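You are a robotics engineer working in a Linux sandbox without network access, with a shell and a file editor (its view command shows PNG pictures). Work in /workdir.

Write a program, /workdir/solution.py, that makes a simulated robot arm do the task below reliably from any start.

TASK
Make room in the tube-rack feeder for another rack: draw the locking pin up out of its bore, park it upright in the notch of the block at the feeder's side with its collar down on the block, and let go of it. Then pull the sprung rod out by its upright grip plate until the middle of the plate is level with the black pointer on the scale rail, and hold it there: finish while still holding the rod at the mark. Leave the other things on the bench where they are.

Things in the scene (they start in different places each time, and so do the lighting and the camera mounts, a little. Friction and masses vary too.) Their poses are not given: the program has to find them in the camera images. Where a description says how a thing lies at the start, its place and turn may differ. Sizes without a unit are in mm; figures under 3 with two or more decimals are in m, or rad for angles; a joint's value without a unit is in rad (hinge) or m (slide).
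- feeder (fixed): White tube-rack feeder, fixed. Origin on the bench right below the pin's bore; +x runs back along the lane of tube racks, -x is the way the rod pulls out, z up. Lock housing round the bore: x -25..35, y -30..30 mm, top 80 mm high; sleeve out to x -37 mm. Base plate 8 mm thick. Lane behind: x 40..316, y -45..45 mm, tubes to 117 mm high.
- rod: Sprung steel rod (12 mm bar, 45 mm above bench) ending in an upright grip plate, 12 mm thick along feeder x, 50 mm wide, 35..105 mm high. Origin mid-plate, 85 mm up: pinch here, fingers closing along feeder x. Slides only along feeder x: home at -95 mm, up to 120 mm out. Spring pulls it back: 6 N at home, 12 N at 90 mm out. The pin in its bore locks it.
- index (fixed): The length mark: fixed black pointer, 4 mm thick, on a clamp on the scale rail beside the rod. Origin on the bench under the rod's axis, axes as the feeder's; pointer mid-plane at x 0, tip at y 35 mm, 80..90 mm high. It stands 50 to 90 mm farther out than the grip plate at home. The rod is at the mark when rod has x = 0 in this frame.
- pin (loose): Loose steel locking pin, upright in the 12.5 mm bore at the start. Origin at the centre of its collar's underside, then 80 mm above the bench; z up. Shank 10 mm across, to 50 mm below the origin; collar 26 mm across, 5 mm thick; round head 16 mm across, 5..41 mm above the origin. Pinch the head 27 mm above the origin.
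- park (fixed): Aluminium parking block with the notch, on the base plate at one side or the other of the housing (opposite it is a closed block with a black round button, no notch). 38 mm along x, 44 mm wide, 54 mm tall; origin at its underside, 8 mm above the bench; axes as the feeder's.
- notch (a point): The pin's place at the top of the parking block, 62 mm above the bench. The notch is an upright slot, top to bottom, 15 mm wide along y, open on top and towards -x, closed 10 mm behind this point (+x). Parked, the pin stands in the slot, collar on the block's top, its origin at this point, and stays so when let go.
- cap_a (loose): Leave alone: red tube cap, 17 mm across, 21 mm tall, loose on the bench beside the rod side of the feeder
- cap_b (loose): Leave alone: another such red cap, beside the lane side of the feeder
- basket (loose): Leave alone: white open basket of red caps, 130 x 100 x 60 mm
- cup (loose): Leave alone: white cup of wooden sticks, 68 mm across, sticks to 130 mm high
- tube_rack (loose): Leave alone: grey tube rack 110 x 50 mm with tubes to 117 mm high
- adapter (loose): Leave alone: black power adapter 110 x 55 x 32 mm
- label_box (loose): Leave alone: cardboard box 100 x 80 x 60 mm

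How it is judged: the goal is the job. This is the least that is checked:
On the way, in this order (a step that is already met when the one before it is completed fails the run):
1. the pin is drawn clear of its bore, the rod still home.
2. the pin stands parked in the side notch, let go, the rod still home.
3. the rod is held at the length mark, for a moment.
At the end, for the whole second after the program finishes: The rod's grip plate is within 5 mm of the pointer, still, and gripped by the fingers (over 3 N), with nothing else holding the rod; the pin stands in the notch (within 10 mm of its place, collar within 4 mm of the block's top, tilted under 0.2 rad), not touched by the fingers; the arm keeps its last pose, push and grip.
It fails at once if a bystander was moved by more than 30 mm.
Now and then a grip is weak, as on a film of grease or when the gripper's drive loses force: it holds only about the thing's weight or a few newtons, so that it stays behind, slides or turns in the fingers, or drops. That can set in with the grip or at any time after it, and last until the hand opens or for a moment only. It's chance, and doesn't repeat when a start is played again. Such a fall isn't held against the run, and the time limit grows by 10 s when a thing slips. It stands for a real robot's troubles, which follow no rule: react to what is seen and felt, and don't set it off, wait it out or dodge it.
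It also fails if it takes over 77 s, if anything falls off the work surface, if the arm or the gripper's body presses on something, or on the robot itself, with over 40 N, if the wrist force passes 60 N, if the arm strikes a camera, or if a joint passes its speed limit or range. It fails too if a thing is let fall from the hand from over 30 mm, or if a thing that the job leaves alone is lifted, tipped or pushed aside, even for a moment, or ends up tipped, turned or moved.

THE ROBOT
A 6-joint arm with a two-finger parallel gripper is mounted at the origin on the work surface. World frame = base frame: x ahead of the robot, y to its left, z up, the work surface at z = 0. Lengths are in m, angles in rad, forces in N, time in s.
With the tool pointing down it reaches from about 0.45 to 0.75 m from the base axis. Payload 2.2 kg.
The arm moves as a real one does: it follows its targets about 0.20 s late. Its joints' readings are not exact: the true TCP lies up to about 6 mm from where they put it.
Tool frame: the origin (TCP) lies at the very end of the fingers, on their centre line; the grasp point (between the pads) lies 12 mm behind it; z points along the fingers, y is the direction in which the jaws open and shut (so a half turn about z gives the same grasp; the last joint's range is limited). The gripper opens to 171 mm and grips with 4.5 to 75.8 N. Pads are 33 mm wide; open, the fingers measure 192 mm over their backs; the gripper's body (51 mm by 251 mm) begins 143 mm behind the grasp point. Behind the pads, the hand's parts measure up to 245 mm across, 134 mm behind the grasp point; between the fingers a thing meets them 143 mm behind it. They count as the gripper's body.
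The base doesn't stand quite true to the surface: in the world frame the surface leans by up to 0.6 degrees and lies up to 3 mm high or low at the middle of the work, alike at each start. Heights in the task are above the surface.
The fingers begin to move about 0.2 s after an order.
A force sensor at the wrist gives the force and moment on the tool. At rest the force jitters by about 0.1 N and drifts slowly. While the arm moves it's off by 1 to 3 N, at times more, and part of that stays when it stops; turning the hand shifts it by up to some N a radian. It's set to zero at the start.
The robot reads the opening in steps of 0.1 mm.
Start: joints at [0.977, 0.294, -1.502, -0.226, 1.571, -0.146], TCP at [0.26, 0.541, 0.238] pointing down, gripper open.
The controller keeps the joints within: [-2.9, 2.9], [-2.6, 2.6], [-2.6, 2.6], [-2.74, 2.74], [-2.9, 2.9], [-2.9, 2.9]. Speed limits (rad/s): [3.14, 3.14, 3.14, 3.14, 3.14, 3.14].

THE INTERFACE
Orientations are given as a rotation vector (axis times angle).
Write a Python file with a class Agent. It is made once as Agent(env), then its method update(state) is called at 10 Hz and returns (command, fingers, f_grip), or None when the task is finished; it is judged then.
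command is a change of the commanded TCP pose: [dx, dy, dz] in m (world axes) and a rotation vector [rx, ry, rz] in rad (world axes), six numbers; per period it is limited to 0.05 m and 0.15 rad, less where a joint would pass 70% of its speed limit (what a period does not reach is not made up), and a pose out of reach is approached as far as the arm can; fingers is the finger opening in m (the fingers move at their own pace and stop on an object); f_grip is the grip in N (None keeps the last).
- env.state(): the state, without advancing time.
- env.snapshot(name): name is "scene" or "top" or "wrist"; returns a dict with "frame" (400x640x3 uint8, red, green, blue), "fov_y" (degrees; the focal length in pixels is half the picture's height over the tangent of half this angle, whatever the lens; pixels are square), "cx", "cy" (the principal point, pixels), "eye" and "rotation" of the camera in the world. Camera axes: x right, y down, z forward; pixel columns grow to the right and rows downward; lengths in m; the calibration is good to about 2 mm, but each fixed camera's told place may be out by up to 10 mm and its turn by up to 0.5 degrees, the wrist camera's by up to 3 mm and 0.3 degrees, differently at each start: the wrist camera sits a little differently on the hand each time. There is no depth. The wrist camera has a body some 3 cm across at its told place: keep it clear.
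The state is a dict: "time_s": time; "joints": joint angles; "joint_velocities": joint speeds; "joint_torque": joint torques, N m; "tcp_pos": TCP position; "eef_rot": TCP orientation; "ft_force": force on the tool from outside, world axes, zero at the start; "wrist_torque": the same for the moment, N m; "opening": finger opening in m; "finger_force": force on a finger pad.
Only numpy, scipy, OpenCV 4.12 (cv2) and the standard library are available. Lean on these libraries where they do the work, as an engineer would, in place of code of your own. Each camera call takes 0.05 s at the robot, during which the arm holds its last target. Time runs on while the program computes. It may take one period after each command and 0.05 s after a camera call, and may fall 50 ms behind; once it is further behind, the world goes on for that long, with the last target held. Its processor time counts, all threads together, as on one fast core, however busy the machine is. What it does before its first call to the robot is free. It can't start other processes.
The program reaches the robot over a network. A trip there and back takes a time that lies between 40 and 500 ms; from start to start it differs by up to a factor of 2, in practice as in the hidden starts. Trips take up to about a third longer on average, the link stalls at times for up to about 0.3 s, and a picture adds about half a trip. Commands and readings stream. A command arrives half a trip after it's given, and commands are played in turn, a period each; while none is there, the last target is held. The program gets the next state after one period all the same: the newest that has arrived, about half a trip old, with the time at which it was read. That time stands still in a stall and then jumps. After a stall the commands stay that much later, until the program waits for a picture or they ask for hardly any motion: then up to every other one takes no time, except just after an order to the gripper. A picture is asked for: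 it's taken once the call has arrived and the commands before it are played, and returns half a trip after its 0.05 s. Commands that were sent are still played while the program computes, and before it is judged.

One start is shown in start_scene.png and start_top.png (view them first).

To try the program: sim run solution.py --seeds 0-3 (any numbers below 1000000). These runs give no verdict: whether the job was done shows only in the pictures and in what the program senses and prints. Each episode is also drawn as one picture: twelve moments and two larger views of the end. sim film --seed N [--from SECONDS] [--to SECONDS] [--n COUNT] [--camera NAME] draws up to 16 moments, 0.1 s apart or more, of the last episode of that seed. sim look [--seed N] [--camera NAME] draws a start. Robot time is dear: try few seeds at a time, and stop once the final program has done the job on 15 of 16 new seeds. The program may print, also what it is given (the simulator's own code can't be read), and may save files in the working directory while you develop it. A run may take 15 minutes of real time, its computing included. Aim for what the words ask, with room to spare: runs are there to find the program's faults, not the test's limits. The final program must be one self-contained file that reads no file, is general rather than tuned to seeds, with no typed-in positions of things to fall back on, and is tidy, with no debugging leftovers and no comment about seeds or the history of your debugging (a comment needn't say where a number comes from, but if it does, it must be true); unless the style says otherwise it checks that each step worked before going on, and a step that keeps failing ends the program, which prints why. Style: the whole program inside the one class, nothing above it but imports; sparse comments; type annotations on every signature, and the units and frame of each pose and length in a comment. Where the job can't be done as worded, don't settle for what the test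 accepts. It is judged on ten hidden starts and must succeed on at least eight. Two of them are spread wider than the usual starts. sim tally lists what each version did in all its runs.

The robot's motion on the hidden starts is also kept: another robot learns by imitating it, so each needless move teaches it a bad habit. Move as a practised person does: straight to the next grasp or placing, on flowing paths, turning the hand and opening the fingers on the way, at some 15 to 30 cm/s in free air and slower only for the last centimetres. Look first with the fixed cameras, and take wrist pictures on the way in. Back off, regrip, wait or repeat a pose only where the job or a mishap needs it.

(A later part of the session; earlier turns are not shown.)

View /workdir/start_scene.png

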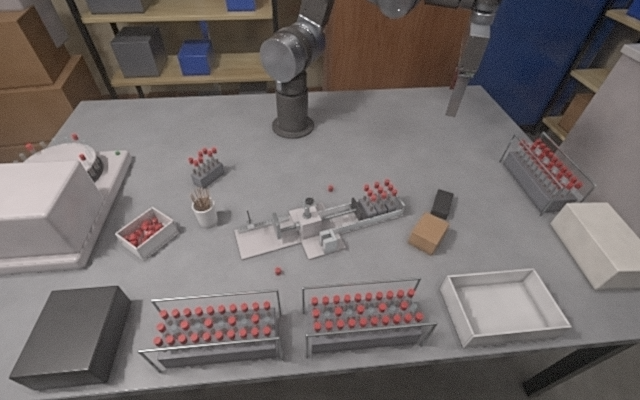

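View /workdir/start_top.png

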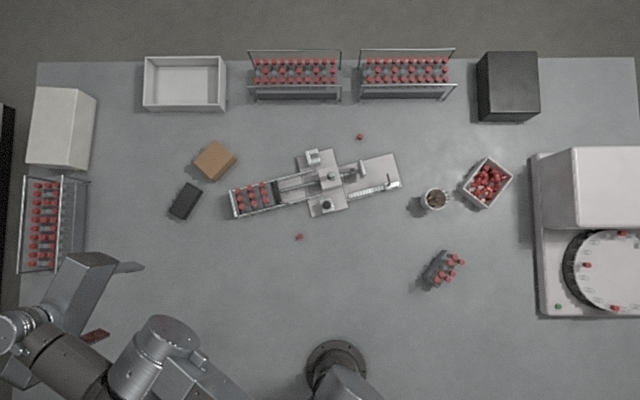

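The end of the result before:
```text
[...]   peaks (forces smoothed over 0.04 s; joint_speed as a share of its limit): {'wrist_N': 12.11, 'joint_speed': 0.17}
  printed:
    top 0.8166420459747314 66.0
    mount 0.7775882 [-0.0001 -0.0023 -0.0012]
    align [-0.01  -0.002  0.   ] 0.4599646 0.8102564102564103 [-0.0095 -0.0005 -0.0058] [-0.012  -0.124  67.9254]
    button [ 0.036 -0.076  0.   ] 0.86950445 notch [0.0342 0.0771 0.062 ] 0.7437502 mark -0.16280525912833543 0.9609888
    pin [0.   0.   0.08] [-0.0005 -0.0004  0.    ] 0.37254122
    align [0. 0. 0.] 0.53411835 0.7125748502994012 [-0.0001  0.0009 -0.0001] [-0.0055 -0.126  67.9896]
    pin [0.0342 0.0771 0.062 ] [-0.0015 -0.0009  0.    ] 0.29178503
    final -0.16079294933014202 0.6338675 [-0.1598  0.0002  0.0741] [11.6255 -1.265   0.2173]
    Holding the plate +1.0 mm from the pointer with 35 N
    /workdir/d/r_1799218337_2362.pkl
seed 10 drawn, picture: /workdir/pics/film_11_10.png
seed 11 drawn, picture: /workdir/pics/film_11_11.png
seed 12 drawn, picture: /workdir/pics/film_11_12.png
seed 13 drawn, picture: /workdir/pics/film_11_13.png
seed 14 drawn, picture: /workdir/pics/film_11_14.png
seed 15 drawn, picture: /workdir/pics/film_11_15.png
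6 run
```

```bash
cd /workdir; cat > ev2.py <<'E'
from ev import *
Z=[]
for f in sorted(glob.glob('d/r_*'))[1:]:
    a,sh,S,L=replay(f); s2=a.picture()
    with contextlib.redirect_stdout(io.StringIO()): a.align(s2,.006)
    row=[];o=''
    for s,pl,nm in((sh,a.BORE,'B+'),(s2,a.BORE,'B-'),(s2,a.notch,'N+'),(sh,a.notch,'N-')):
        b=io.StringIO()
        with contextlib.redirect_stdout(b): a.find_pin(s,pl)
        if nm[0]=='N': e=a.line([(-.006, .0075), (.01, .0075), (.01, -.0075), (-.006, -.0075)], 0, 0, .001)
        else: e=a.arc(.00625,0,0)
        o+=' %s %.2f %.2f |'%(nm,float(b.getvalue().split()[-1]),a.search(s,a.feeder@a.pose(pl),e,(-.001,.001),(-.001,.001),.001)[1])
        sh_,P,E=a.calls[-1]; im=draw(a,s,[(P,E[::3],(0,255,0))]); u,v=(a.project(s,a.feeder,pl[None]+[0,0,.015])[0]*3).astype(int)
        row.append(cv2.getRectSubPix(im,(220,220),(float(u),float(v))))
    print(o); Z.append(np.vstack(row))
cv2.imwrite('m.png',np.hstack(Z[-8:]))
E
python3 ev2.py
```

View /workdir/m.png

```text
 B+ 0.55 0.30 | B- 0.11 0.88 | N+ 0.41 0.14 | N- 0.22 0.81 |
 B+ 0.41 0.21 | B- 0.10 0.85 | N+ 0.42 0.27 | N- 0.17 0.80 |
 B+ 0.49 0.10 | B- 0.10 0.94 | N+ 0.58 0.22 | N- 0.19 0.89 |
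 B+ 0.47 0.14 | B- 0.10 0.90 | N+ 0.39 0.06 | N- 0.19 0.87 |
 B+ 0.57 0.25 | B- 0.10 0.87 | N+ 0.37 -0.00 | N- 0.19 0.71 |
 B+ 0.54 0.13 | B- 0.10 0.88 | N+ 0.42 0.17 | N- 0.13 0.59 |
 B+ 0.37 0.37 | B- 0.09 0.88 | N+ 0.29 0.10 | N- 0.19 0.82 |
```

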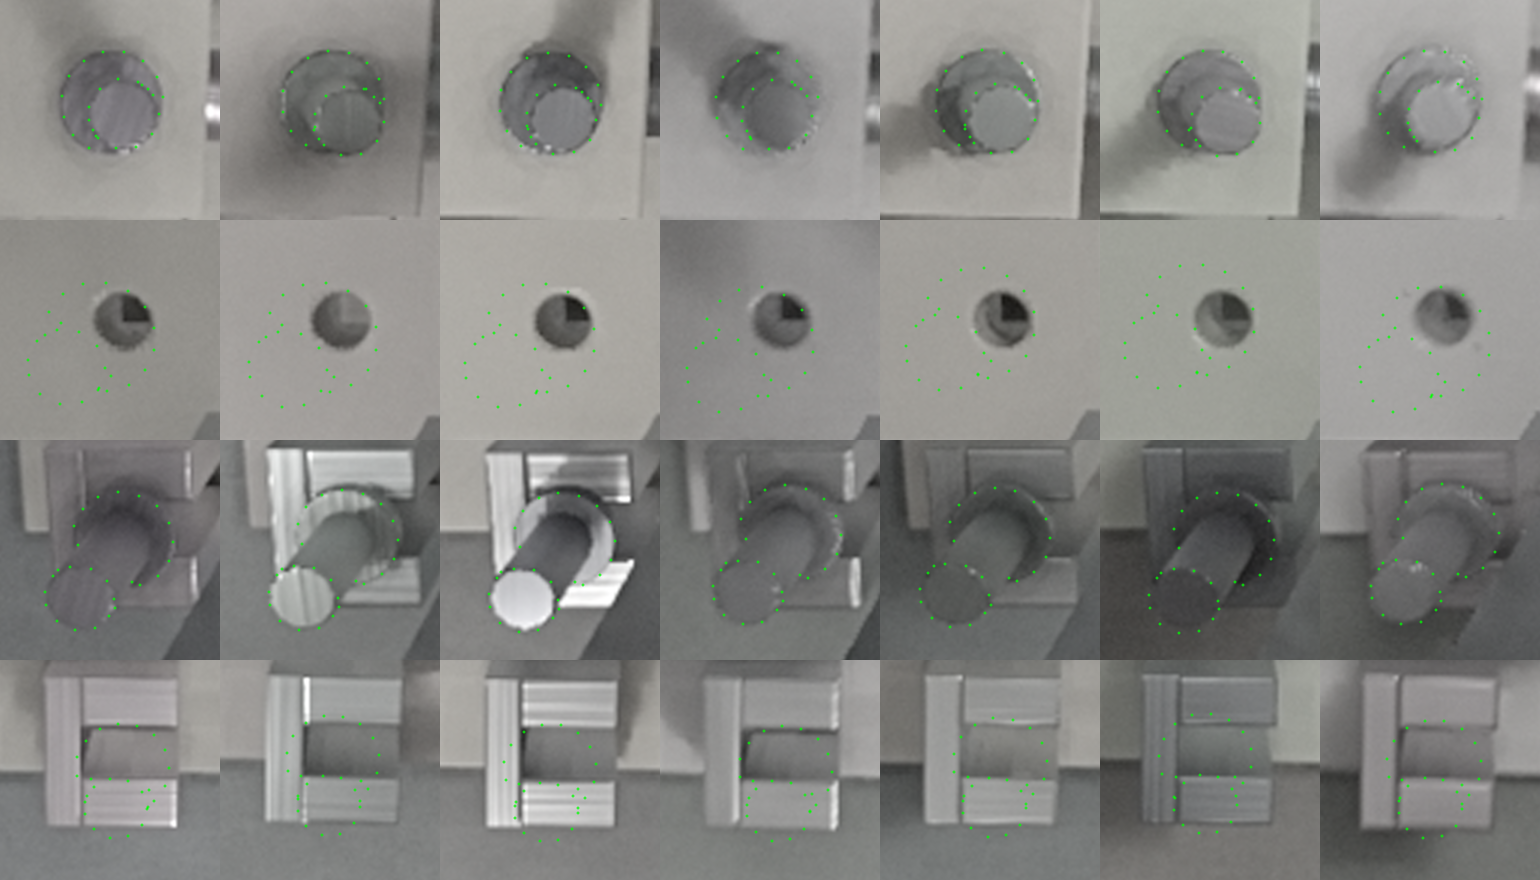

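```bash
cd /workdir; cat > solution.py <<'E'
from functools import partial
from typing import Any, Callable, Generator, Optional, Sequence

import cv2
import numpy as np
from scipy.spatial.transform import Rotation


class Agent:
    """Parks the feeder's locking pin, then pulls the rod to the mark and holds it.

    Lengths are in m, angles in rad, forces in N. A pose is a 4x4 matrix. An edge model is an
    array of rows (point, tangent, sign); as the camera sees it, sign +1 is brighter on the
    tangent's left, -1 darker, 0 either.
    """

    class Failure(Exception):
        """A step that keeps failing."""

    Steps = Generator[tuple, None, Any]
    Test = Optional[Callable[[], bool]]

    PERIOD = .1  # s
    TRIES = 4
    UP = np.array([0., 0., 1.])
    START = np.array([.26, .541, .238])  # m, world: the TCP's target at the start
    # tool frame: the wrist camera's told place (m) and rotation vector (rad)
    CAMERA = np.array([.07405, .00135, -.2386, -.1661, -.1651, 1.5656])
    PAD = .012  # m, tool frame: the grasp point lies this far behind the TCP

    # m, feeder frame
    BORE = np.array([0., 0., .08])
    PLATE = np.array([-.095, 0., .085])
    VIEW = np.array([.01, .03, .175])  # TCP place from which pin, notch and pointer show
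    NOTCH_Z = .062
    CLEAR_Z = .15  # TCP height above the standing pin and the grip plate

    PINCH, SHANK, HEAD = .027, .05, .041  # m, pin frame: along its axis from its origin
    HEAD_WIDTH, PLATE_WIDTH = .016, .012  # m, between the fingers
    WIDE, AJAR = .11, .038  # m, finger openings
    PIN_GRIP, ROD_GRIP = 12., 35.  # N
    FAST, BRISK, GENTLE, SLOW = .28, .2, .08, .025  # m/s
    ACCEL = .6  # m/s^2

    def __init__(self, env: Any) -> None:
        cv2.setNumThreads(1)
        self.env = env
        self.state: dict = {}
        self.target = self.START.copy()  # m, world: the commanded TCP
        self.turn = Rotation.identity()  # world: the commanded tool orientation
        self.fingers, self.grip = self.WIDE, self.PIN_GRIP
        self.idle = np.zeros(3)  # N, world: the force reading with a free hand
        self.mount = np.zeros(3)  # m, tool frame: correction to the wrist camera's told place
        self.feeder = np.eye(4)  # the feeder's pose in the world
        self.notch = np.zeros(3)  # m, feeder frame
        self.mark = 0.  # m, feeder frame: the pointer's x

        # m, feeder frame: the base plate's two parts and the housing's top
        self.cross = np.vstack([
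            self.line([(-.03, -.04), (-.03, -.1), (.09, -.1), (.09, -.05)], .008, 1),
            self.line([(.09, .055), (.09, .1), (-.03, .1), (-.03, .082)], .008, 1)])
        self.front = self.line([(-.215, .055), (-.215, -.035), (-.035, -.035)], .008, 1, .008)
        self.housing = self.line(
            [(-.025, -.03), (.035, -.03), (.035, .03), (-.025, .03), (-.025, -.03)], .08, 0)
        # m, feeder axes: about the notch, the bore's mouth and the bench below the button
        slot = [(-.018, .0075), (.01, .0075), (.01, -.0075), (-.018, -.0075)]
        rim = [slot[3], (-.018, -.022), (.02, -.022), (.02, .022), (-.018, .022), slot[0]]
        self.block = np.vstack([self.line(rim, 0, 0, .003), self.line(slot, 0, 0, .0015)])
        self.empty_notch = self.line([(-.006, .0075), *slot[1:3], (-.006, -.0075)], 0, 0, .001)
        self.empty_bore = self.arc(.00625, 0, 0)
        self.button = self.arc(.013, .068, -1)
        self.steps = self.job()

    def update(self, state: dict) -> Optional[tuple]:
        self.state = state
        try:
            return next(self.steps, None)
        except self.Failure as why:
            self.report(f"stopped: {why}")
            return None

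    def report(self, news: str) -> None:
        print(f"{self.state['time_s']:.1f} s: {news}")

    def job(self) -> Steps:
        self.turn = self.downward(Rotation.from_rotvec(self.state["eef_rot"]).as_matrix()[:, 0])
        self.find_feeder()
        shot = yield from self.survey()
        yield from self.park_pin(shot)
        yield from self.pull_rod()

    # ---- the pin

    def park_pin(self, shot: dict) -> Steps:
        for _ in range(self.TRIES):
            pin = self.find_pin(shot, self.BORE, self.empty_bore)
            if pin is None:
                raise self.Failure("the pin stands neither in its bore nor in the notch")
            if (yield from self.carry_pin(pin)) and self.parked((yield from self.leave_pin())):
                return
            self.report("the pin is lost from the hand or not seen parked; looking for it")
            shot = yield from self.overlook()
            self.align(shot, .006)
            if self.parked(shot):
                return
        raise self.Failure("the pin keeps staying behind in its bore")

    def carry_pin(self, pin: np.ndarray) -> Steps:
        """Takes the pin from its place (m, feeder frame) down into the notch. False if lost."""
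        grasp = pin + (self.PINCH - self.PAD) * self.UP
        yield from self.approach(grasp, self.BORE[2] + self.HEAD)
        yield from self.pinch(self.HEAD_WIDTH, self.PIN_GRIP)
        # m, feeder frame: the TCP with the pin seated; along x the fingers centre the pin
        seat = self.notch + (self.tcp() - pin) * [0, 1, 1]
        # The shank clears the housing even if the head slides down to the fingertips.
        top = grasp[2] + self.SHANK + .035
        legs = [([*grasp[:2], top], self.BRISK), ([*seat[:2], top], self.FAST)]
        for aside in (0, .002, -.002, .004, -.004):  # m, feeder y
            goal = seat + [0, aside, 0]
            entry = goal + (self.SHANK + .004) * self.UP
            legs += [(entry, self.BRISK), (entry - .016 * self.UP, self.SLOW),
                     (goal + .005 * self.UP, self.GENTLE), (goal - .001 * self.UP, self.SLOW)]
            yield from self.travel(legs, .015, partial(self.carry_over, goal))
            yield from self.wait(8, partial(self.carry_over, goal))
            if self.lost_pin():
                return False
            if not self.blocked(goal):
                return True
            self.report("the pin is caught on the block; lifting it to try beside")
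            yield from self.travel([(entry + .004 * self.UP, self.BRISK)])
            yield from self.wait(6)
            legs = []
        raise self.Failure("the pin does not go into the notch")

    def carry_over(self, seat: np.ndarray) -> bool:
        """Whether the pin is lost, caught, or down with the TCP at `seat` (m, feeder frame)."""
        down = self.tcp()[2] < seat[2] + .001
        return self.lost_pin() or self.blocked(seat) or down

    def lost_pin(self) -> bool:
        return self.state["opening"] < self.HEAD_WIDTH / 2

    def blocked(self, seat: np.ndarray) -> bool:
        """Whether the pin is caught on the TCP's way down to `seat` (m, feeder frame)."""
        gap = self.tcp() - seat
        # Low down, a pin that has slid in the fingers may be pushed back by its collar.
        limit = 6 if gap[2] > .028 else 30
        return np.linalg.norm(gap[:2]) < .01 and self.load()[2] > limit

    def leave_pin(self) -> Steps:
        """Lets go, heads for the grip plate, and returns a picture taken on the way."""
        self.fingers = self.AJAR
        yield from self.wait(2)
        look = .2 * self.notch + .8 * self.PLATE  # m, feeder frame
        yield from self.travel([([*self.aim()[:2], self.CLEAR_Z], self.BRISK),
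                                ([*look[:2], self.CLEAR_Z], self.FAST)], .035)
        shot = self.picture()
        self.align(shot, .006)
        mark, score = self.find_pointer(shot, self.mark, .004)
        if score > .6:
            self.mark = mark
        return shot

    def parked(self, shot: dict) -> bool:
        return self.find_pin(shot, self.notch, self.empty_notch) is not None

    # ---- the rod

    def pull_rod(self) -> Steps:
        grasp = self.PLATE - self.PAD * self.UP  # m, feeder frame
        yield from self.approach(grasp, self.PLATE[2] + .02)
        for _ in range(self.TRIES):
            yield from self.pinch(self.PLATE_WIDTH, self.ROD_GRIP)
            if (yield from self.hold_at_mark()):
                return
            self.report("the grip on the rod gave way; easing it home to grip again")
            yield from self.slide(grasp[0])
            yield from self.open_hand(self.AJAR)
        raise self.Failure("the grip on the rod keeps giving way")

    def hold_at_mark(self) -> Steps:
        """Pulls the plate level with the pointer. False if the grip gives way."""
        self.report("pulling the rod")
        yield self.send(np.array(self.state["tcp_pos"]), self.turn)
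        goal = self.mark - .003  # m, feeder x; the arm yields by about this much to the spring
        for _ in range(self.TRIES):
            yield from self.slide(goal, self.lost_rod)
            if (yield from self.wait(4, self.lost_rod)):
                return False
            mark, score = self.find_pointer(self.picture(), self.mark, .006)
            if score > .4:
                self.mark = mark
            yield from self.wait(10, self.still)
            if self.lost_rod():
                return False
            error = self.tcp()[0] - self.mark
            if abs(error) < .0025:
                self.report(f"pin parked, rod held {error * 1000:+.1f} mm from the pointer")
                return True
            goal -= error
        raise self.Failure("the plate does not come level with the pointer")

    def lost_rod(self) -> bool:
        return not self.holds(self.PLATE_WIDTH)

    def slide(self, goal: float, stop: Test = None) -> Steps:
        """Moves the TCP along the rod to `goal` (m, feeder x), giving way to side loads."""
        start = self.aim()[0]
        periods = 3 + int(abs(goal - start) / self.GENTLE / self.PERIOD)
        give = 6e-6  # m per N and period, beyond 2 N
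        for u in np.arange(1, periods + 1) / periods:
            if stop and stop():
                return
            load = self.load()
            point = self.aim() + give * (load - np.clip(load, -2, 2))
            point[0] = start + (goal - start) * self.ease(u)
            yield self.send(self.to_world(point), self.turn)

    # ---- the hand

    def approach(self, grasp: np.ndarray, top: float) -> Steps:
        """Brings the TCP down to `grasp` round a thing `top` high; m, feeder frame."""
        self.fingers = self.AJAR
        yield from self.travel([([*grasp[:2], top + .016], self.FAST),
                                (grasp + .015 * self.UP, self.BRISK), (grasp, self.GENTLE)], .02)
        self.idle = np.array(self.state["ft_force"])

    def pinch(self, width: float, force: float) -> Steps:
        """Grips something `width` m thick with `force` N."""
        for _ in range(self.TRIES):
            self.fingers, self.grip = 0., force
            if (yield from self.wait(18, partial(self.holds, width))):
                return
            self.report("no firm grip; closing again")
            yield from self.open_hand(self.AJAR)
        raise self.Failure(f"no firm grip on the part {width * 1000:.0f} mm thick")

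    def holds(self, width: float) -> bool:
        """Whether the fingers press as ordered on something `width` m thick."""
        firm = self.state["finger_force"] > self.grip / 2
        return firm and abs(self.state["opening"] - width) < .002

    def open_hand(self, opening: float) -> Steps:
        """Sets the fingers `opening` m apart and waits for them."""
        self.fingers = opening
        if not (yield from self.wait(25, self.fingers_there)):
            raise self.Failure("the fingers do not open")

    def fingers_there(self) -> bool:
        return abs(self.state["opening"] - self.fingers) < .003

    # ---- the arm

    def send(self, target: np.ndarray, turn: Rotation) -> tuple:
        """One period's command to a TCP target (m) and a tool orientation, both in the world."""
        change = np.r_[target - self.target, (turn * self.turn.inv()).as_rotvec()]
        self.target, self.turn = target, turn
        return change, self.fingers, self.grip

    def wait(self, periods: int, until: Test = None) -> Steps:
        """Holds the target. True if `until` came about within that many periods."""
        for _ in range(periods):
            if until and until():
                return True
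            yield self.send(self.target, self.turn)
        return bool(until and until())

    def travel(self, legs: Sequence[tuple], blend: float = 0., stop: Test = None) -> Steps:
        """Runs the TCP along legs of (end in m in the feeder frame, speed in m/s).

        Corners are rounded over `blend` m, and the jaws turn to close along the feeder's x.
        """
        corners = [self.target] + [self.to_world(end) for end, _ in legs]
        path, times = self.plan(corners, [speed for _, speed in legs], blend)
        start = self.turn
        swing = (self.downward(-self.feeder[:3, 1]) * start.inv()).as_rotvec()
        periods = int(np.ceil(max(times[-1], 1.5 * np.linalg.norm(swing)) / self.PERIOD))
        for i in range(1, periods + 1):
            if stop and stop():
                return
            point = np.array([np.interp(i / periods * times[-1], times, axis) for axis in path.T])
            yield self.send(point, Rotation.from_rotvec(swing * self.ease(i / periods)) * start)

    def plan(self, corners: Sequence[np.ndarray], speeds: Sequence[float], blend: float) -> tuple:
        """Points (m, world) and times (s) of a path from rest to rest, rounded over `blend` m."""
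        path, limit = [corners[0]], [0.]
        u = np.linspace(0, 1, 13)[1:, None]
        for before, corner, after, speed, next_speed in zip(
                corners, corners[1:], [*corners[2:], corners[-1]], speeds, [*speeds[1:], 0.]):
            entry, leave = (
                corner + way * min(.5, blend / max(np.linalg.norm(way), 1e-6)) * (next_speed > 0)
                for way in (before - corner, after - corner))
            path += list(np.linspace(path[-1], entry, 41)[1:])
            path += list((1 - u) ** 2 * entry + 2 * u * (1 - u) * corner + u ** 2 * leave)
            limit += [speed] * 46 + [next_speed] * 6
        keep = np.r_[True, np.linalg.norm(np.diff(path, axis=0), axis=1) > 1e-7]
        path, limit = np.array(path)[keep], np.array(limit)[keep]
        if len(path) < 3:
            return path, np.zeros(len(path))
        chords = np.diff(path, axis=0)
        step = np.linalg.norm(chords, axis=1)
        bend = np.linalg.norm(np.diff(chords / step[:, None], axis=0), axis=1) / step[1:]
        limit[1:-1] = np.minimum(limit[1:-1], np.sqrt(1.5 * self.ACCEL / (bend + 1e-9)))
        limit[-1] = 0.
        along = np.r_[0, np.cumsum(step)]
        pace = np.sqrt((limit ** 2 + 2 * self.ACCEL * abs(along - along[:, None])).min(axis=1))
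        return path, np.r_[0, np.cumsum(2 * step / (pace[1:] + pace[:-1]))]

    @staticmethod
    def ease(share: float) -> float:
        return share * share * (3 - 2 * share)

    @staticmethod
    def downward(heading: np.ndarray) -> Rotation:
        """The tool pointing down with its x axis along `heading`; both in the world."""
        return Rotation.from_euler("xz", [np.pi, np.arctan2(heading[1], heading[0])])

    def still(self) -> bool:
        return np.abs(self.state["joint_velocities"]).max() < .004

    def tcp(self) -> np.ndarray:
        """The TCP as last read, in m in the feeder frame."""
        return self.to_feeder(self.state["tcp_pos"])

    def aim(self) -> np.ndarray:
        """The commanded TCP, in m in the feeder frame."""
        return self.to_feeder(self.target)

    def load(self) -> np.ndarray:
        """The force on the tool, in N in the feeder frame."""
        return (self.state["ft_force"] - self.idle) @ self.feeder[:3, :3]

    def to_world(self, point: Sequence[float]) -> np.ndarray:
        """Feeder frame to world, in m."""
        return self.feeder[:3, :3] @ point + self.feeder[:3, 3]

    def to_feeder(self, point: np.ndarray) -> np.ndarray:
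        """World to feeder frame, in m."""
        return (point - self.feeder[:3, 3]) @ self.feeder[:3, :3]

    # ---- finding things

    def find_feeder(self) -> None:
        """Finds the base plate's outline in the top picture."""
        outline = np.vstack([self.cross, self.front])
        for _ in range(self.TRIES):
            shot = self.picture("top")
            pose, score = self.scan_bench(shot, outline)
            if score > .35:
                self.feeder, _ = self.fit(shot, pose, outline, [.01, .01, 0, 0, 0, .05], (3, 2, 2))
                return
        raise self.Failure("the feeder is not found in the top picture")

    def scan_bench(self, shot: dict, outline: np.ndarray) -> tuple:
        """The world pose at which a flat, bright outline matches best, and the match, up to 1."""
        cell, half = .004, 58  # m; cells from a template's middle to its border
        grid = np.mgrid[.1:1.:cell, -.6:.6:cell].transpose(1, 2, 0)  # m, world x and y
        points = np.dstack([grid, np.full(grid.shape[:2], outline[0, 2])])
        bench = self.sample(shot["grey"], self.project(shot, np.eye(4), points))
        slope = np.dstack(np.gradient(cv2.GaussianBlur(bench, (0, 0), 1.)))
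        slope /= np.sqrt((slope ** 2).sum(axis=2, keepdims=True) + .02 ** 2)
        best = (-np.inf, 0., (0, 0))
        for yaw in np.radians(np.arange(15, 166, 3)):
            spin = Rotation.from_euler("z", yaw)
            cells = np.rint(spin.apply(outline[:, :3])[:, :2] / cell).astype(int) + half
            inward = spin.apply(np.cross(self.UP, outline[:, 3:6]))[:, :2]
            template = np.zeros((2 * half + 1, 2 * half + 1, 2), np.float32)
            np.add.at(template, tuple(cells.T), inward / len(outline))
            _, score, _, where = cv2.minMaxLoc(cv2.matchTemplate(slope, template, cv2.TM_CCORR))
            best = max(best, (score, yaw, where))
        score, yaw, (column, row) = best
        return self.pose(np.r_[grid[row + half, column + half], 0, 0, 0, yaw]), score

    def overlook(self) -> Steps:
        """Opens the hand, takes it over the housing, and returns the wrist picture from there."""
        self.fingers = self.WIDE
        legs = [(self.VIEW, self.FAST)]
        if self.aim()[2] < self.CLEAR_Z - .01:
            yield from self.wait(2)
            legs.insert(0, ([*self.aim()[:2], self.VIEW[2]], self.BRISK))
        yield from self.travel(legs, .03)
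        yield from self.open_hand(self.WIDE)
        return self.picture()

    def survey(self) -> Steps:
        """Measures the feeder, the notch and the pointer in a wrist picture, and returns it."""
        for _ in range(self.TRIES):
            shot = yield from self.overlook()
            self.correct_mount(shot)
            if not self.align(shot, .03):
                continue
            # m, feeder frame: the stretches of the base plate and of the rail that are searched
            button, pressed = self.search(shot, self.feeder, self.button, (0, .07), (-.1, .1), .002)
            far_side = np.array([.035, -np.sign(button[1]) * .078, self.NOTCH_Z])
            self.notch, notched = self.locate(shot, self.block, far_side, (.03, .012))
            self.mark, marked = self.find_pointer(shot, self.PLATE[0] - .07, .035)
            if pressed > .4 and notched > .25 and marked > .45:
                return shot
        raise self.Failure("the feeder, its notch or its pointer is not clear in the wrist picture")

    def align(self, shot: dict, reach: float) -> bool:
        """Refines the feeder's pose, which may be out by `reach` m. False if it doesn't match."""
        near = np.vstack([self.cross, self.housing])
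        shift, _ = self.search(shot, self.feeder, near, (-reach, reach), (-reach, reach), .002)
        pose, share = self.fit(shot, self.feeder @ self.pose(shift), np.vstack([near, self.front]),
                               np.array([1, 1, 1, .4, .4, 3]) * reach / 3, (6, 4, 3, 2, 2))
        if share > .5:
            self.feeder = pose
        return share > .5

    def find_pin(self, shot: dict, place: np.ndarray, hole: np.ndarray) -> Optional[np.ndarray]:
        """The pin's origin if it stands at `place`, hiding the `hole`; m, feeder frame."""
        x, y, _ = self.to_feeder(shot["eye"]) - place
        facing = np.arctan2(y, x)
        # m, pin frame: the collar's near rim, the head's top and its two flanks
        flank = self.HEAD_WIDTH / 2 * np.array([-np.sin(facing), np.cos(facing)])
        edges = np.vstack([
            self.arc(.013, .005, 0, facing - 2.2, facing + 2.2),
            self.arc(self.HEAD_WIDTH / 2, self.HEAD, 0),
            *(self.line([(*at, .008), (*at, .038)], 0, 0, .005) for at in (flank, -flank))])
        pin, score = self.locate(shot, edges, place, (.005, .003))
        _, empty = self.locate(shot, hole, place, (.001, .001))
        # Bright steel gives poor edges, so the hole's place counts for half.
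        return (pin + place) / 2 if score > max(.15, empty - .22) else None

    def find_pointer(self, shot: dict, guess: float, reach: float) -> tuple:
        """The pointer's x within `reach` of `guess`, in m in the feeder frame, and its match."""
        ahead = self.to_feeder(shot["eye"])[0] - guess
        # m, index frame: a face that is turned to the camera ends at its lower edge
        outer, inner = (.08 if side * ahead > .005 else .09 for side in (-1, 1))
        edges = np.vstack([self.line([(-.002, .06), (-.002, .037)], outer, -1, .001),
                           self.line([(.002, .037), (.002, .06)], inner, -1, .001)])
        place, score = self.locate(shot, edges, np.array([guess, 0, 0]), (reach, 0))
        return place[0], score

    def correct_mount(self, shot: dict) -> None:
        """Corrects the wrist camera's told place by where it sees the finger pads."""
        # m, tool frame
        inner = shot["opening"] / 2
        outer = inner + .003
        face = [(.0143, inner, -.003), (-.0143, inner, -.003), (-.0143, inner, -.082)]
        back = [(-.0143, outer, -.082), (.0143, outer, -.082), (.0143, outer, -.01)]
        pad = np.vstack([self.line(face, 0, -1, .002), self.line(back, 0, -1, .002)])
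        pads = np.vstack([pad, pad * [1, -1, 1, 1, -1, 1, -1]])
        bare, tool = dict(shot, seen=np.ones_like(shot["seen"])), shot["tool"]
        shift, score = self.search(bare, tool, pads, (-.005, .005), (-.005, .005), .0005)
        if score > .45:
            pose, _ = self.fit(bare, tool @ self.pose(shift), pads, [.003] * 3 + [0] * 3, (4, 3, 2))
            error = pose[:3, 3] - tool[:3, 3]  # m, world
            self.mount -= error @ tool[:3, :3]
            shot["eye"] -= error

    # ---- pictures and edge models

    def picture(self, camera: str = "wrist") -> dict:
        """Takes a picture; its "eye" (m), "axes" and the pose "tool" are in the world."""
        shot = self.env.snapshot(camera)
        self.state = self.env.state()
        grey = np.log(shot["frame"][..., 1].astype(np.float32) + 20)
        smooth = cv2.GaussianBlur(grey, (0, 0), 1.)
        slope = cv2.merge([cv2.Sobel(smooth, cv2.CV_32F, *way, scale=1 / 8)
                           for way in ((1, 0), (0, 1))])
        shot = dict(shot, grey=grey, slope=slope, seen=np.ones_like(grey),
                    eye=np.array(shot["eye"]), opening=self.state["opening"],
                    axes=Rotation.from_rotvec(shot["rotation"]).as_matrix(),
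                    focal=len(grey) / 2 / np.tan(np.radians(shot["fov_y"]) / 2))
        if camera == "wrist":
            # The state is read later than the picture, so the tool's pose comes from the camera's.
            told = self.pose(np.r_[shot["eye"], shot["rotation"]])
            shot["tool"] = told @ np.linalg.inv(self.pose(self.CAMERA))
            shot["eye"] += shot["tool"][:3, :3] @ self.mount
            self.mask_hand(shot)
        return shot

    def mask_hand(self, shot: dict) -> None:
        # m, tool frame: a box round one finger
        inner = shot["opening"] / 2 - .001
        finger = np.array([(x, y, z) for x in (-.018, .019) for y in (inner, inner + .015)
                           for z in (.002, -.15)])
        for side in (1, -1):
            corners = self.project(shot, shot["tool"], finger * [1, side, 1]).astype(np.int32)
            cv2.fillConvexPoly(shot["seen"], cv2.convexHull(corners), 0)
        shot["seen"][340:] = 0  # the rows filled by the gripper's body

    def locate(self, shot: dict, edges: np.ndarray, guess: np.ndarray, reach: tuple) -> tuple:
        """A model's place within `reach` (x, y) of `guess`, and its match; m, feeder frame."""
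        start, (x, y) = self.feeder @ self.pose(guess), reach
        shift, score = self.search(shot, start, edges, (-x, x), (-y, y), .001)
        freedom = [.003, .003 if y else 0, 0, 0, 0, 0]
        pose, _ = self.fit(shot, start @ self.pose(shift), edges, freedom, (2, 1.5, 1.5))
        return self.to_feeder(pose[:3, 3]), score

    def search(self, shot: dict, pose: np.ndarray, edges: np.ndarray, xs: tuple, ys: tuple,
               step: float) -> tuple:
        """A model's best shift (m, model frame) from its world pose, and the match, up to 1."""
        shifts = np.mgrid[xs[0]:xs[1] + 1e-6:step, ys[0]:ys[1] + 1e-6:step, 0:1].reshape(3, -1).T
        pixels = self.project(shot, pose, (edges[:, :3] + shifts[:, None]).astype(np.float32))
        slope = self.sample(shot["slope"], pixels) * self.sample(shot["seen"], pixels)[..., None]
        _, normal = self.trace(shot, pose, edges)
        across = slope[..., 0] * normal[:, 0] + slope[..., 1] * normal[:, 1]
        power = slope[..., 0] ** 2 + slope[..., 1] ** 2
        sign = edges[:, 6]
        agree = np.where(sign == 0, 2 * across ** 2 - power, sign * across * abs(across))
        scores = (agree / (power + .03 ** 2)).mean(axis=1)
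        return shifts[scores.argmax()], scores.max()

    def fit(self, shot: dict, pose: np.ndarray, edges: np.ndarray, freedom: Sequence[float],
            reaches: Sequence[float]) -> tuple:
        """Draws a model's world pose onto the edges within each reach (pixels) in turn.

        `freedom` is the prior spread of the shift (m) and the turn (rad) in the model's frame.
        Also returns the share of the visible model points that lie on an edge.
        """
        spread, move, share = np.array(freedom), np.zeros(6), 0.
        for reach in reaches:
            now = pose @ self.pose(move * spread)
            pixels, normal = self.trace(shot, now, edges)
            gap, trust, seen = self.probe(shot, pixels, normal, edges[:, 6:], reach)
            jacobian = np.stack([
                ((self.project(shot, now @ self.pose(nudge / 100), edges[:, :3]) - pixels)
                 * normal).sum(axis=1) * 100 for nudge in np.diag(spread)], axis=1)
            left = gap
            for scale in (reach, reach / 2, reach / 3):
                weighted = jacobian.T * trust / (1 + (left / scale) ** 2) ** 2
                change = np.linalg.solve(weighted @ jacobian + np.eye(6), weighted @ gap - move)
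                left = gap - jacobian @ change
            move += change
            share = ((trust > .2) & (abs(left) < 1)).sum() / max(seen.sum(), len(edges) / 3)
        return pose @ self.pose(move * spread), share

    def probe(self, shot: dict, pixels: np.ndarray, normal: np.ndarray, sign: np.ndarray,
              reach: float) -> tuple:
        """For each point: pixels along its normal to an edge, the edge's weight, and if in view."""
        offsets = np.arange(-reach - .5, reach + .51, .25)
        probes = pixels[:, None] + offsets[:, None] * normal[:, None]
        rise = (self.sample(shot["grey"], probes + .6 * normal[:, None], cv2.INTER_CUBIC)
                - self.sample(shot["grey"], probes - .6 * normal[:, None], cv2.INTER_CUBIC))
        rise = np.where(sign == 0, abs(rise), rise * sign)
        peak = np.zeros(rise.shape, bool)
        peak[:, 1:-1] = (rise[:, 1:-1] >= rise[:, :-2]) & (rise[:, 1:-1] > rise[:, 2:])
        rise = rise * peak * np.exp(-.5 * (offsets / reach) ** 2)
        seen = self.sample(shot["seen"], probes).min(axis=1) > .5
        trust = seen * np.clip((rise.max(axis=1) - .02) / .08, 0, 1)
        return offsets[rise.argmax(axis=1)], trust, seen

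    def trace(self, shot: dict, pose: np.ndarray, edges: np.ndarray) -> tuple:
        """The pixels of a model at its world pose, and the unit normals to its edges' left."""
        pixels = self.project(shot, pose, edges[:, :3])
        along = self.project(shot, pose, edges[:, :3] + .001 * edges[:, 3:6]) - pixels
        return pixels, along[:, ::-1] * [1, -1] / np.linalg.norm(along, axis=1, keepdims=True)

    @staticmethod
    def project(shot: dict, pose: np.ndarray, points: np.ndarray) -> np.ndarray:
        """The pixels of points (m) given in the frame whose world pose is `pose`."""
        focal = shot["focal"]
        camera = shot["axes"] @ [[focal, 0, 0], [0, focal, 0], [shot["cx"], shot["cy"], 1]]
        rays = points.reshape(-1, 3) @ (pose[:3, :3].T @ camera).astype(points.dtype)
        rays += (pose[:3, 3] - shot["eye"]) @ camera
        return (rays[:, :2] / rays[:, 2:]).reshape(*points.shape[:-1], 2)

    @staticmethod
    def sample(image: np.ndarray, pixels: np.ndarray, method: int = cv2.INTER_LINEAR) -> np.ndarray:
        return cv2.remap(image, pixels.astype(np.float32), None, method)

    @staticmethod
    def pose(move: np.ndarray) -> np.ndarray:
        """The pose of a shift (m) and an optional rotation vector (rad), in their own frame."""
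        pose = np.eye(4)
        pose[:3, 3] = move[:3]
        if len(move) > 3:
            pose[:3, :3] = cv2.Rodrigues(move[3:])[0]
        return pose

    @staticmethod
    def line(corners: Sequence[tuple], z: float, sign: int, step: float = .004) -> np.ndarray:
        """Edges through corners, those given as (x, y) at height z; m, model frame."""
        points = np.array([(*corner, z)[:3] for corner in corners], float)
        rows = []
        for a, b in zip(points, points[1:]):
            length = np.linalg.norm(b - a)
            count = max(2, round(length / step))
            rows += [np.r_[a + (b - a) * (i + .5) / count, (b - a) / length, sign]
                     for i in range(count)]
        return np.array(rows)

    @staticmethod
    def arc(radius: float, z: float, sign: int, start: float = 0.,
            end: float = 2 * np.pi) -> np.ndarray:
        """Edges round the z axis at height z; m and rad, model frame."""
        angle = np.linspace(start, end, 32, endpoint=False)
        cos, sin, one = np.cos(angle), np.sin(angle), np.ones_like(angle)
        return np.stack([radius * cos, radius * sin, z * one, -sin, cos, 0 * one, sign * one], 1)
E
sed -i 's/button, pressed =/button, dark =/; s/if pressed > .4/if dark > .4/' solution.py
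cat > ev3.py <<'E'
from ev import *
for f in sorted(glob.glob('d/r_*'))[1:]:
    a,sh,S,L=replay(f); s2=a.picture(); n=a.notch.copy()
    r=[a.find_pin(sh,a.BORE,a.empty_bore),a.parked(sh)]; a.align(s2,.006)
    r+=[a.find_pin(s2,a.BORE,a.empty_bore),a.parked(s2)]
    print(n,round(a.mark,4),r,'r %.2f'%np.hypot(*a.to_world(n)[:2]),np.abs([l[0]['joints'] for l in L]).max(0).round(1),abs(S[-1][2]['joint_velocities']).max().round(4))
E
python3 ev3.py
cat > inj.py <<'E'

_B=Agent
class Agent(_B):
    mode=None
    def survey(s):
        shot=yield from super().survey()
        s.n=0; s.k=0
        if MODE=='aside': s.true=s.notch.copy(); s.notch=s.notch+[0,-.004,0]
        return shot
    def leave_pin(s):
        if MODE=='aside': s.notch=s.true
        return (yield from super().leave_pin())
    def carry_pin(s,pin):
        s.k+=1; s.n=0; s.c=True
        r=yield from super().carry_pin(pin); s.c=False; return r
    def update(s,st):
        st=dict(st)
        if getattr(s,'slip',0):
            s.slip+=1
            if s.slip>6: st['opening']=0.
            else: st['opening']=.0156
        if MODE=='aside' and s.grip>30 and s.tcp()[0]<-.125 and not hasattr(s,'did'): s.did=1; s.weak=1
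        if getattr(s,'weak',0) and s.fingers>0: s.weak=0
        o=super().update(st)
        if o is None: return o
        c,f,g=o
        if getattr(s,'weak',0): g=4.5
        if f>0: s.slip=0
        if MODE=='drop' and getattr(s,'c',0) and f==0 and not s.slip:
            a=s.aim()
            if s.k==1 and a[2]>.11: s.slip=1
            if s.k==2 and abs(a[1])>.07 and a[2]<.128: s.slip=1
        if getattr(s,'slip',0): f=.02
        return c,f,g
E
(echo "MODE='drop'"; cat inj.py) > i1.py; (echo "MODE='aside'"; cat inj.py) > i2.py
sh dev.sh 20 i1.py; sh dev.sh 21 i2.py;  python3 lg.py -1 6 99
```

```text
[0.0423 0.0785 0.062 ] -0.1616 [array([-0.0001, -0.0002,  0.08  ]), False, None, True] r 0.50 [1.  0.4 2.2 0.9 1.6 0.3] 0.0005
[0.0437 0.0787 0.062 ] -0.1832 [array([-0.0001, -0.0002,  0.08  ]), False, None, True] r 0.47 [1.  0.3 2.3 1.  1.6 0.3] 0.0013
[0.0337 0.0779 0.062 ] -0.1653 [array([-0.0001, -0.0003,  0.08  ]), False, None, True] r 0.51 [1.  0.5 2.1 0.9 1.6 0.2] 0.0026
[0.0442 0.0778 0.062 ] -0.1799 [array([ 0.0004, -0.0001,  0.08  ]), False, None, True] r 0.53 [1.  0.5 2.1 0.9 1.6 0.2] 0.0008
[0.0432 0.0783 0.062 ] -0.1717 [array([ 0.0003, -0.0003,  0.08  ]), False, None, True] r 0.49 [1.  0.3 2.4 1.  1.6 0.6] 0.0016
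[0.034  0.0783 0.062 ] -0.1603 [array([ 0.0001, -0.0003,  0.08  ]), False, None, True] r 0.47 [1.  0.5 2.3 1.  1.6 0.5] 0.0011
[0.0342 0.0771 0.062 ] -0.1628 [array([-0.0003, -0.0002,  0.08  ]), False, None, True] r 0.55 [1.  0.5 2.  0.8 1.6 0.4] 0.0018
seed 20: ran (18.79 s, 0.26 s of it while the program computed)
  peaks (forces smoothed over 0.04 s; joint_speed as a share of its limit): {'wrist_N': 18.88, 'joint_speed': 0.25}
  printed:
    6.2 s: the pin is lost from the hand or not seen parked; looking for it
    11.7 s: the pin is lost from the hand or not seen parked; looking for it
    15.4 s: pulling the rod
    17.4 s: pin parked, rod held -0.8 mm from the pointer
    /workdir/d/r_1799218579_3908.pkl
seed 20 drawn, picture: /workdir/pics/film_12_20.png
1 run
seed 21: ran (18.77 s, 0.19 s of it while the program computed)
  peaks (forces smoothed over 0.04 s; joint_speed as a share of its limit): {'wrist_N': 13.71, 'joint_speed': 0.3}
  printed:
    11.8 s: pulling the rod
    13.2 s: the grip on the rod gave way; easing it home to grip again
    15.6 s: pulling the rod
    17.4 s: pin parked, rod held +0.6 mm from the pointer
    /workdir/d/r_1799218594_6401.pkl
seed 21 drawn, picture: /workdir/pics/film_13_21.png
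1 run
6.05 [ 45.  -82.2 164.4] [ 17.4 -33.4 181.3] o 0 15.6 ff 12.0 [-2.4  1.5 -0.8] 
6.16 [ 45.  -82.2 151.7] [ 27.  -51.1 180.8] o 0 15.6 ff 12.0 [-0.1  1.2 -0.2] 
6.24 [ 45.  -82.2 139.4] [ 33.6 -62.9 179.6] o 0 15.6 ff 12.0 [-1.2  0.4  0.4] 
6.35 [ 45.  -82.2 133. ] [ 39.6 -73.8 175.3] o 0 15.6 ff 12.0 [-0.2 -0.7  0.2] 
6.46 [ 45.  -82.2 130.3] [ 42.4 -78.3 165.7] o 0 15.6 ff 12.0 [-0.4 -0.6  0.5] 
6.55 [ 45.  -82.2 127.8] [ 43.6 -80.4 156.1] o 0 15.6 ff 12.0 [-0.6 -2.  -0.3] 
6.65 [ 45.  -82.2 125.3] [ 44.1 -81.1 145.4] o 0 15.6 ff 12.0 [-0.8 -0.4 -1.4] 
6.76 [ 45.  -82.2 122.9] [ 44.1 -80.9 136.4] o 0 15.6 ff 12.0 [-1.1  0.2 -1.8] 
6.85 [ 45.  -82.2 120.4] [ 44.5 -81.7 133.1] o 0 15.6 ff 12.0 [-0.4  0.  -0.5] 
6.95 [ 45.  -82.2 117.9] [ 44.7 -82.5 130.9] o 0 15.6 ff 12.0 [-0.4 -0.  -0.6] 
7.05 [ 45.  -82.2 115.4] [ 44.7 -82.4 127.9] o 0 15.6 ff 12.0 [-0.6 -0.7 -0.9] 
7.16 [ 45.  -82.2 111.6] [ 44.8 -82.1 124.6] o 0 15.6 ff 12.0 [-0.2  0.   0.1] 
7.26 [ 45.  -82.2 104. ] [ 44.9 -81.9 121.7] o 0 15.6 ff 12.0 [-0.7  0.3 -0.9] 
7.36 [ 45.  -82.2  96.1] [ 44.9 -82.  119.2] o 0 15.6 ff 12.0 [-1.1  0.3 -0.2] 
7.39 [ 45.  -82.2  88.3] [ 44.9 -82.  118.4] o 0 15.6 ff 12.0 [-1.   0.  -0.2] 
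7.56 [ 45.  -82.2  84.3] [ 45.1 -82.4 112.9] o 0 15.6 ff 12.0 [-0.2  0.8  1.2] 
7.66 [ 45.  -82.2  81.8] [ 44.8 -81.7 106.9] o 0 15.6 ff 12.0 [-0.1  0.3 -0.3] 
7.76 [ 45.  -82.2  79.3] [ 45.1 -82.2 102.3] o 0 15.6 ff 12.0 [-0.9  2.   1.4] 
7.84 [ 45.  -82.2  77.4] [ 45.2 -82.1  96.7] o 0 15.6 ff 12.0 [0.1 1.4 1.2] 
7.95 [ 45.  -82.2  77.4] [ 44.7 -81.5  89.1] o 0 15.6 ff 12.0 [-0.3  1.  -1.2] 
8.07 [ 45.  -82.2  77.4] [ 44.9 -81.7  84.7] o 0 15.6 ff 12.0 [-1.2  1.9 -0.5] 
8.16 [ 45.  -82.2  77.4] [ 45.1 -81.8  82.4] o 0 15.6 ff 12.0 [-0.1  2.5  0.2] 
8.26 [ 45.  -82.2  77.4] [ 45.1 -81.8  80. ] o 0 15.6 ff 12.0 [-0.5  2.6 -0.1] 
8.36 [ 45.  -82.2  77.4] [ 45.  -81.7  78.5] o 38 15.6 ff 12.0 [-1.   2.5 -0.2] 
8.45 [ 45.  -82.2  77.4] [ 45.1 -82.   78.5] o 38 15.6 ff 12.0 [-1.5  4.7  2.1] 
8.55 [ 45.  -82.2  80.2] [ 45.1 -82.1  78.5] o 38 15.6 ff 12.0 [-1.6  5.6  3.2] 
8.66 [ 45.  -82.2  88.6] [ 45.2 -82.2  78.5] o 38 15.6 ff 12.0 [-1.7  5.4  3.1] 
8.76 [ 45.  -82.2 102.7] [ 45.1 -82.2  78.5] o 38 15.6 ff 12.0 [-1.8  5.4  3.2] 
8.85 [ 44.7 -82.  121.4] [ 44.7 -83.2  79.1] o 38 21.7 ff 0.0 [-1.5  0.  -0.1] 
8.95 [ 40.2 -79.4 137.3] [ 44.6 -82.4  78.6] o 38 33.4 ff 0.0 [-0.6 -0.7 -0.2] 
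9.05 [ 30.3 -73.5 146.7] [ 44.  -80.5  80.4] o 38 37.4 ff 0.0 [-1.3  0.  -1.9] 
9.15 [ 14.3 -63.9 150. ] [ 44.3 -81.3  90.6] o 38 38.0 ff 0.0 [ 1.3 -0.9 -0.3] 
9.26 [ -6.8 -51.4 150. ] [ 44.4 -82.4 107.4] o 38 38.0 ff 0.0 [0.6 0.1 0.7] 
9.35 [-28.4 -38.5 150. ] [ 43.2 -82.  122.7] o 38 38.0 ff 0.0 [ 0.4 -0.2  0.8] 
9.45 [-45.3 -28.5 150. ] [ 38.1 -79.9 137.8] o 38 38.0 ff 0.0 [-0.1 -1.6  0.2] 
9.56 [-57.3 -21.3 150. ] [ 26.6 -73.5 148.1] o 38 38.0 ff 0.0 [ 1.3 -1.5  1.6] 
9.65 [-64.5 -17.  150. ] [ 11.7 -64.3 151.1] o 38 38.0 ff 0.0 [ 1.2 -1.9  0.3] 
9.76 [-67.  -15.6 150. ] [ -9.5 -52.1 152.8] o 38 38.0 ff 0.0 [-0.2  0.2  0.9] 
9.83 [-69.1 -15.5 148.7] [-24.3 -44.6 154.2] o 38 38.0 ff 0.0 [-0.5 -1.7 -0.5] 
10.37 [-74.3 -12.4 143.1] [-66.5 -17.4 151.8] o 38 38.0 ff 0.0 [-0.4 -0.4 -0.2] 
10.45 [-83.   -7.2 133.8] [-66.9 -17.  151.4] o 38 38.0 ff 0.0 [-0.6 -0.4 -0.2] 
10.56 [-92.2  -1.7 119.3] [-67.5 -16.6 150.9] o 38 38.0 ff 0.0 [-0.6 -1.   0. ] 
10.66 [-95.    0.  103.1] [-69.7 -15.6 148.9] o 38 38.0 ff 0.0 [ 0.2 -0.5  1. ] 
10.76 [-95.  -0.  91.] [-74.6 -12.7 143.8] o 38 38.0 ff 0.0 [ 0.2 -0.5  1.5] 
10.83 [-95.   0.  83.] [-79.8  -9.7 137.7] o 38 38.0 ff 0.0 [-1.   0.1  0.4] 
10.94 [-95.   -0.   75.8] [-87.7  -5.9 126.8] o 38 38.0 ff 0.0 [-1.3  0.3  1.2] 
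11.06 [-95.   0.  73.] [-92.9  -2.2 110.3] o 38 38.0 ff 0.0 [-1.3  0.1 -0.8] 
11.16 [-95.   0.  73.] [-94.6  -0.4  97.4] o 0 38.0 ff 0.0 [-1.1 -0.2 -1.3] 
11.25 [-95.   0.  73.] [-95.2  -0.2  88.6] o 0 38.0 ff 0.0 [-0.9 -0.3 -0.2] 
11.35 [-95.   0.  73.] [-95.4   0.   81. ] o 0 38.0 ff 0.0 [-0.4 -0.6 -0.7] 
11.45 [-95.   0.  73.] [-95.3   0.3  76.4] o 0 38.0 ff 0.0 [-0.7 -0.1 -1. ] 
11.55 [-95.   0.  73.] [-95.3  -0.2  75.1] o 0 35.9 ff 0.0 [-0.5 -0.5  0. ] 
11.66 [-95.   0.  73.] [-95.3  -0.5  74.8] o 0 24.3 ff 0.0 [-0.5 -0.5 -0. ] 
11.74 [-95.   0.  73.] [-94.8  -0.4  74.4] o 0 13.9 ff 1.7 [-0.3 -0.5  0.2] 
11.82 [-93.9  -0.4  74.4] [-93.9  -0.4  74.4] o 0 12.0 ff 35.0 [1.8 1.  2.6] 
11.93 [-95.6  -0.4  74.4] [-93.9  -0.4  74.4] o 0 12.0 ff 35.0 [1.9 1.9 4.4] 
12.07 [-100.    -0.4   74.5] [-93.9  -0.4  74.4] o 0 12.0 ff 35.0 [2.5 3.5 7. ] 
12.13 [-106.7   -0.4   74.5] [-93.9  -0.4  74.4] o 0 12.0 ff 35.0 [2.2 3.1 6.6] 
12.26 [-115.    -0.4   74.5] [-93.9  -0.4  74.4] o 0 12.0 ff 35.0 [2.2 1.1 5.3] 
12.34 [-124.2   -0.4   74.5] [-93.9  -0.4  74.4] o 0 11.9 ff 35.0 [ 4.7 -2.3  0.8] 
12.46 [-133.7   -0.4   74.5] [-97.3  -0.3  74.4] o 0 11.9 ff 35.0 [ 5.9 -3.4 -2.2] 
12.56 [-142.9   -0.4   74.5] [-102.8   -0.3   74.4] o 0 11.9 ff 35.0 [ 7.3 -5.5 -3.3] 
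12.64 [-151.2   -0.4   74.5] [-108.7   -0.2   74.3] o 0 11.9 ff 35.0 [ 6.6 -4.1 -4.5] 
12.77 [-157.8   -0.4   74.5] [-118.9   -0.1   74.2] o 0 12.0 ff 35.0 [ 8.8 -4.4 -3.1] 
12.84 [-162.3   -0.4   74.5] [-125.4   -0.1   74.2] o 0 12.0 ff 35.0 [ 8.5 -4.7 -2.9] 
12.95 [-164.    -0.4   74.5] [-134.8   -0.    74.1] o 0 12.0 ff 35.0 [ 9.  -2.2 -1.6] 
13.06 [-164.    -0.4   74.5] [-143.5    0.    74.1] o 0 12.0 ff 35.1 [ 8.7 -2.8 -2.2] 
13.16 [-162.3   -0.4   74.5] [-150.1    0.1   74. ] o 0 17.4 ff 4.5 [ 8.3 -2.8 -1.6] 
13.25 [-157.9   -0.4   74.5] [-154.9    0.2   73.9] o 0 27.9 ff 4.4 [ 7.5 -1.9 -1.3] 
13.36 [-151.4   -0.4   74.5] [-157.9    0.2   73.9] o 0 34.7 ff 4.5 [ 8.2 -2.9 -2.2] 
13.44 [-143.2   -0.4   74.5] [-158.7    0.2   73.9] o 0 36.1 ff 4.5 [ 8.4 -2.7 -2. ] 
13.55 [-134.2   -0.4   74.5] [-158.2    0.2   73.9] o 0 35.2 ff 4.4 [ 7.4 -3.7 -2.7] 
13.66 [-124.8   -0.5   74.5] [-154.7    0.2   74. ] o 0 28.7 ff 4.5 [ 7.6 -7.2 -5.4] 
13.76 [-115.7   -0.5   74.5] [-149.2    0.3   74.1] o 0 17.6 ff 4.5 [ 7.6 -6.6 -6.6] 
13.86 [-107.6   -0.5   74.5] [-142.3    0.2   74.2] o 0 12.3 ff 4.2 [ 6.5 -5.1 -4.6] 
13.96 [-101.    -0.5   74.5] [-134.1    0.2   74.3] o 0 12.1 ff 4.5 [ 7.2 -6.1 -5.3] 
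14.05 [-96.6  -0.6  74.4] [-126.3    0.1   74.3] o 0 12.1 ff 4.5 [ 6.6 -5.8 -5.6] 
14.16 [-95.   -0.6  74.4] [-117.1    0.    74.4] o 0 12.0 ff 4.5 [ 6.1 -6.6 -3.6] 
14.26 [-95.   -0.6  74.4] [-109.3   -0.    74.5] o 38 12.0 ff 4.5 [ 5.9 -4.3 -3.2] 
14.36 [-95.   -0.6  74.4] [-102.7   -0.1   74.5] o 38 12.0 ff 4.5 [ 5.1 -5.  -4.3] 
14.44 [-95.   -0.6  74.4] [-98.6  -0.1  74.5] o 38 12.0 ff 4.5 [ 4.8 -5.  -4.3] 
14.57 [-95.   -0.6  74.4] [-95.4  -0.1  74.5] o 38 11.9 ff 35.0 [ 4.9 -4.4 -2.9] 
14.63 [-95.   -0.6  74.4] [-94.7  -0.1  74.6] o 38 12.9 ff 2.5 [ 4.1 -4.3 -3.1] 
14.73 [-95.   -0.6  74.4] [-97.7  -0.   74.4] o 38 22.7 ff 0.0 [-2.3 -0.7 -0.3] 
14.86 [-95.   -0.6  74.4] [-96.6  -0.1  74.6] o 0 35.9 ff 0.0 [-0.5 -0.   0.5] 
14.96 [-95.   -0.6  74.4] [-96.3  -0.4  74.8] o 0 37.7 ff 0.0 [-0.5 -0.1  0.1] 
15.05 [-95.   -0.6  74.4] [-95.9  -0.4  74.9] o 0 38.0 ff 0.0 [-1.  -0.3  0. ] 
15.17 [-95.   -0.6  74.4] [-95.6  -0.4  74.9] o 0 38.0 ff 0.0 [-0.8 -0.  -0.1] 
15.26 [-95.   -0.6  74.4] [-95.4  -0.4  74.9] o 0 35.2 ff 0.0 [-0.7 -0.3 -0.1] 
15.35 [-95.   -0.6  74.4] [-95.3  -0.5  74.9] o 0 25.2 ff 0.0 [-0.7 -0.2 -0.2] 
15.46 [-95.   -0.6  74.4] [-93.9  -0.4  74.9] o 0 12.0 ff 17.4 [ 8.9 -2.6 -2.3] 
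15.56 [-93.9  -0.4  74.9] [-93.9  -0.4  74.9] o 0 12.0 ff 35.0 [ 1.5 -1.3 -0.7] 
15.66 [-95.5  -0.4  74.9] [-93.9  -0.4  74.9] o 0 12.0 ff 35.0 [ 1.2 -1.6 -1.1] 
15.76 [-100.    -0.4   74.9] [-93.9  -0.4  74.9] o 0 12.0 ff 35.0 [ 1.1 -1.9 -1.1] 
15.86 [-106.7   -0.4   74.9] [-93.9  -0.4  74.9] o 0 12.0 ff 35.0 [ 0.6 -3.  -2. ] 
15.97 [-115.    -0.4   74.9] [-93.9  -0.4  74.9] o 0 12.0 ff 35.0 [ 1.1 -4.2 -2.9] 
16.06 [-124.2   -0.5   74.9] [-93.9  -0.4  74.9] o 0 11.9 ff 35.0 [ 4.7 -5.5 -5.5] 
16.14 [-133.7   -0.5   74.8] [-95.9  -0.4  74.9] o 0 11.9 ff 35.0 [ 6.6 -9.4 -8.5] 
16.26 [-142.9   -0.6   74.8] [-102.2   -0.3   74.8] o 0 11.9 ff 35.0 [ 7.  -8.5 -9.5] 
16.36 [-151.2   -0.6   74.8] [-109.3   -0.3   74.8] o 0 12.0 ff 35.0 [ 8.1 -8.3 -8.3] 
16.45 [-157.8   -0.6   74.8] [-116.7   -0.2   74.7] o 0 12.0 ff 35.0 [ 7.6 -6.2 -7.1] 
16.54 [-162.3   -0.6   74.7] [-124.6   -0.2   74.7] o 0 12.0 ff 35.1 [ 7.8 -5.7 -6.5] 
16.66 [-164.    -0.6   74.7] [-134.7   -0.1   74.6] o 0 12.0 ff 35.1 [ 8.7 -3.  -3.8] 
16.75 [-164.    -0.6   74.7] [-142.    -0.    74.5] o 0 12.0 ff 35.1 [ 8.2 -1.7 -2.4] 
16.86 [-164.    -0.6   74.7] [-149.3    0.    74.5] o 0 12.0 ff 35.1 [ 9.1 -0.7 -1.4] 
16.94 [-164.    -0.6   74.7] [-153.5    0.    74.5] o 0 12.0 ff 35.1 [ 9.  -0.6 -1.3] 
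17.02 [-164.    -0.6   74.7] [-156.1    0.1   74.4] o 0 12.0 ff 35.1 [ 9.7 -0.3 -1. ] 
17.16 [-164.    -0.6   74.7] [-157.7    0.1   74.4] o 0 12.0 ff 35.1 [10.  -0.8 -0.7]
```

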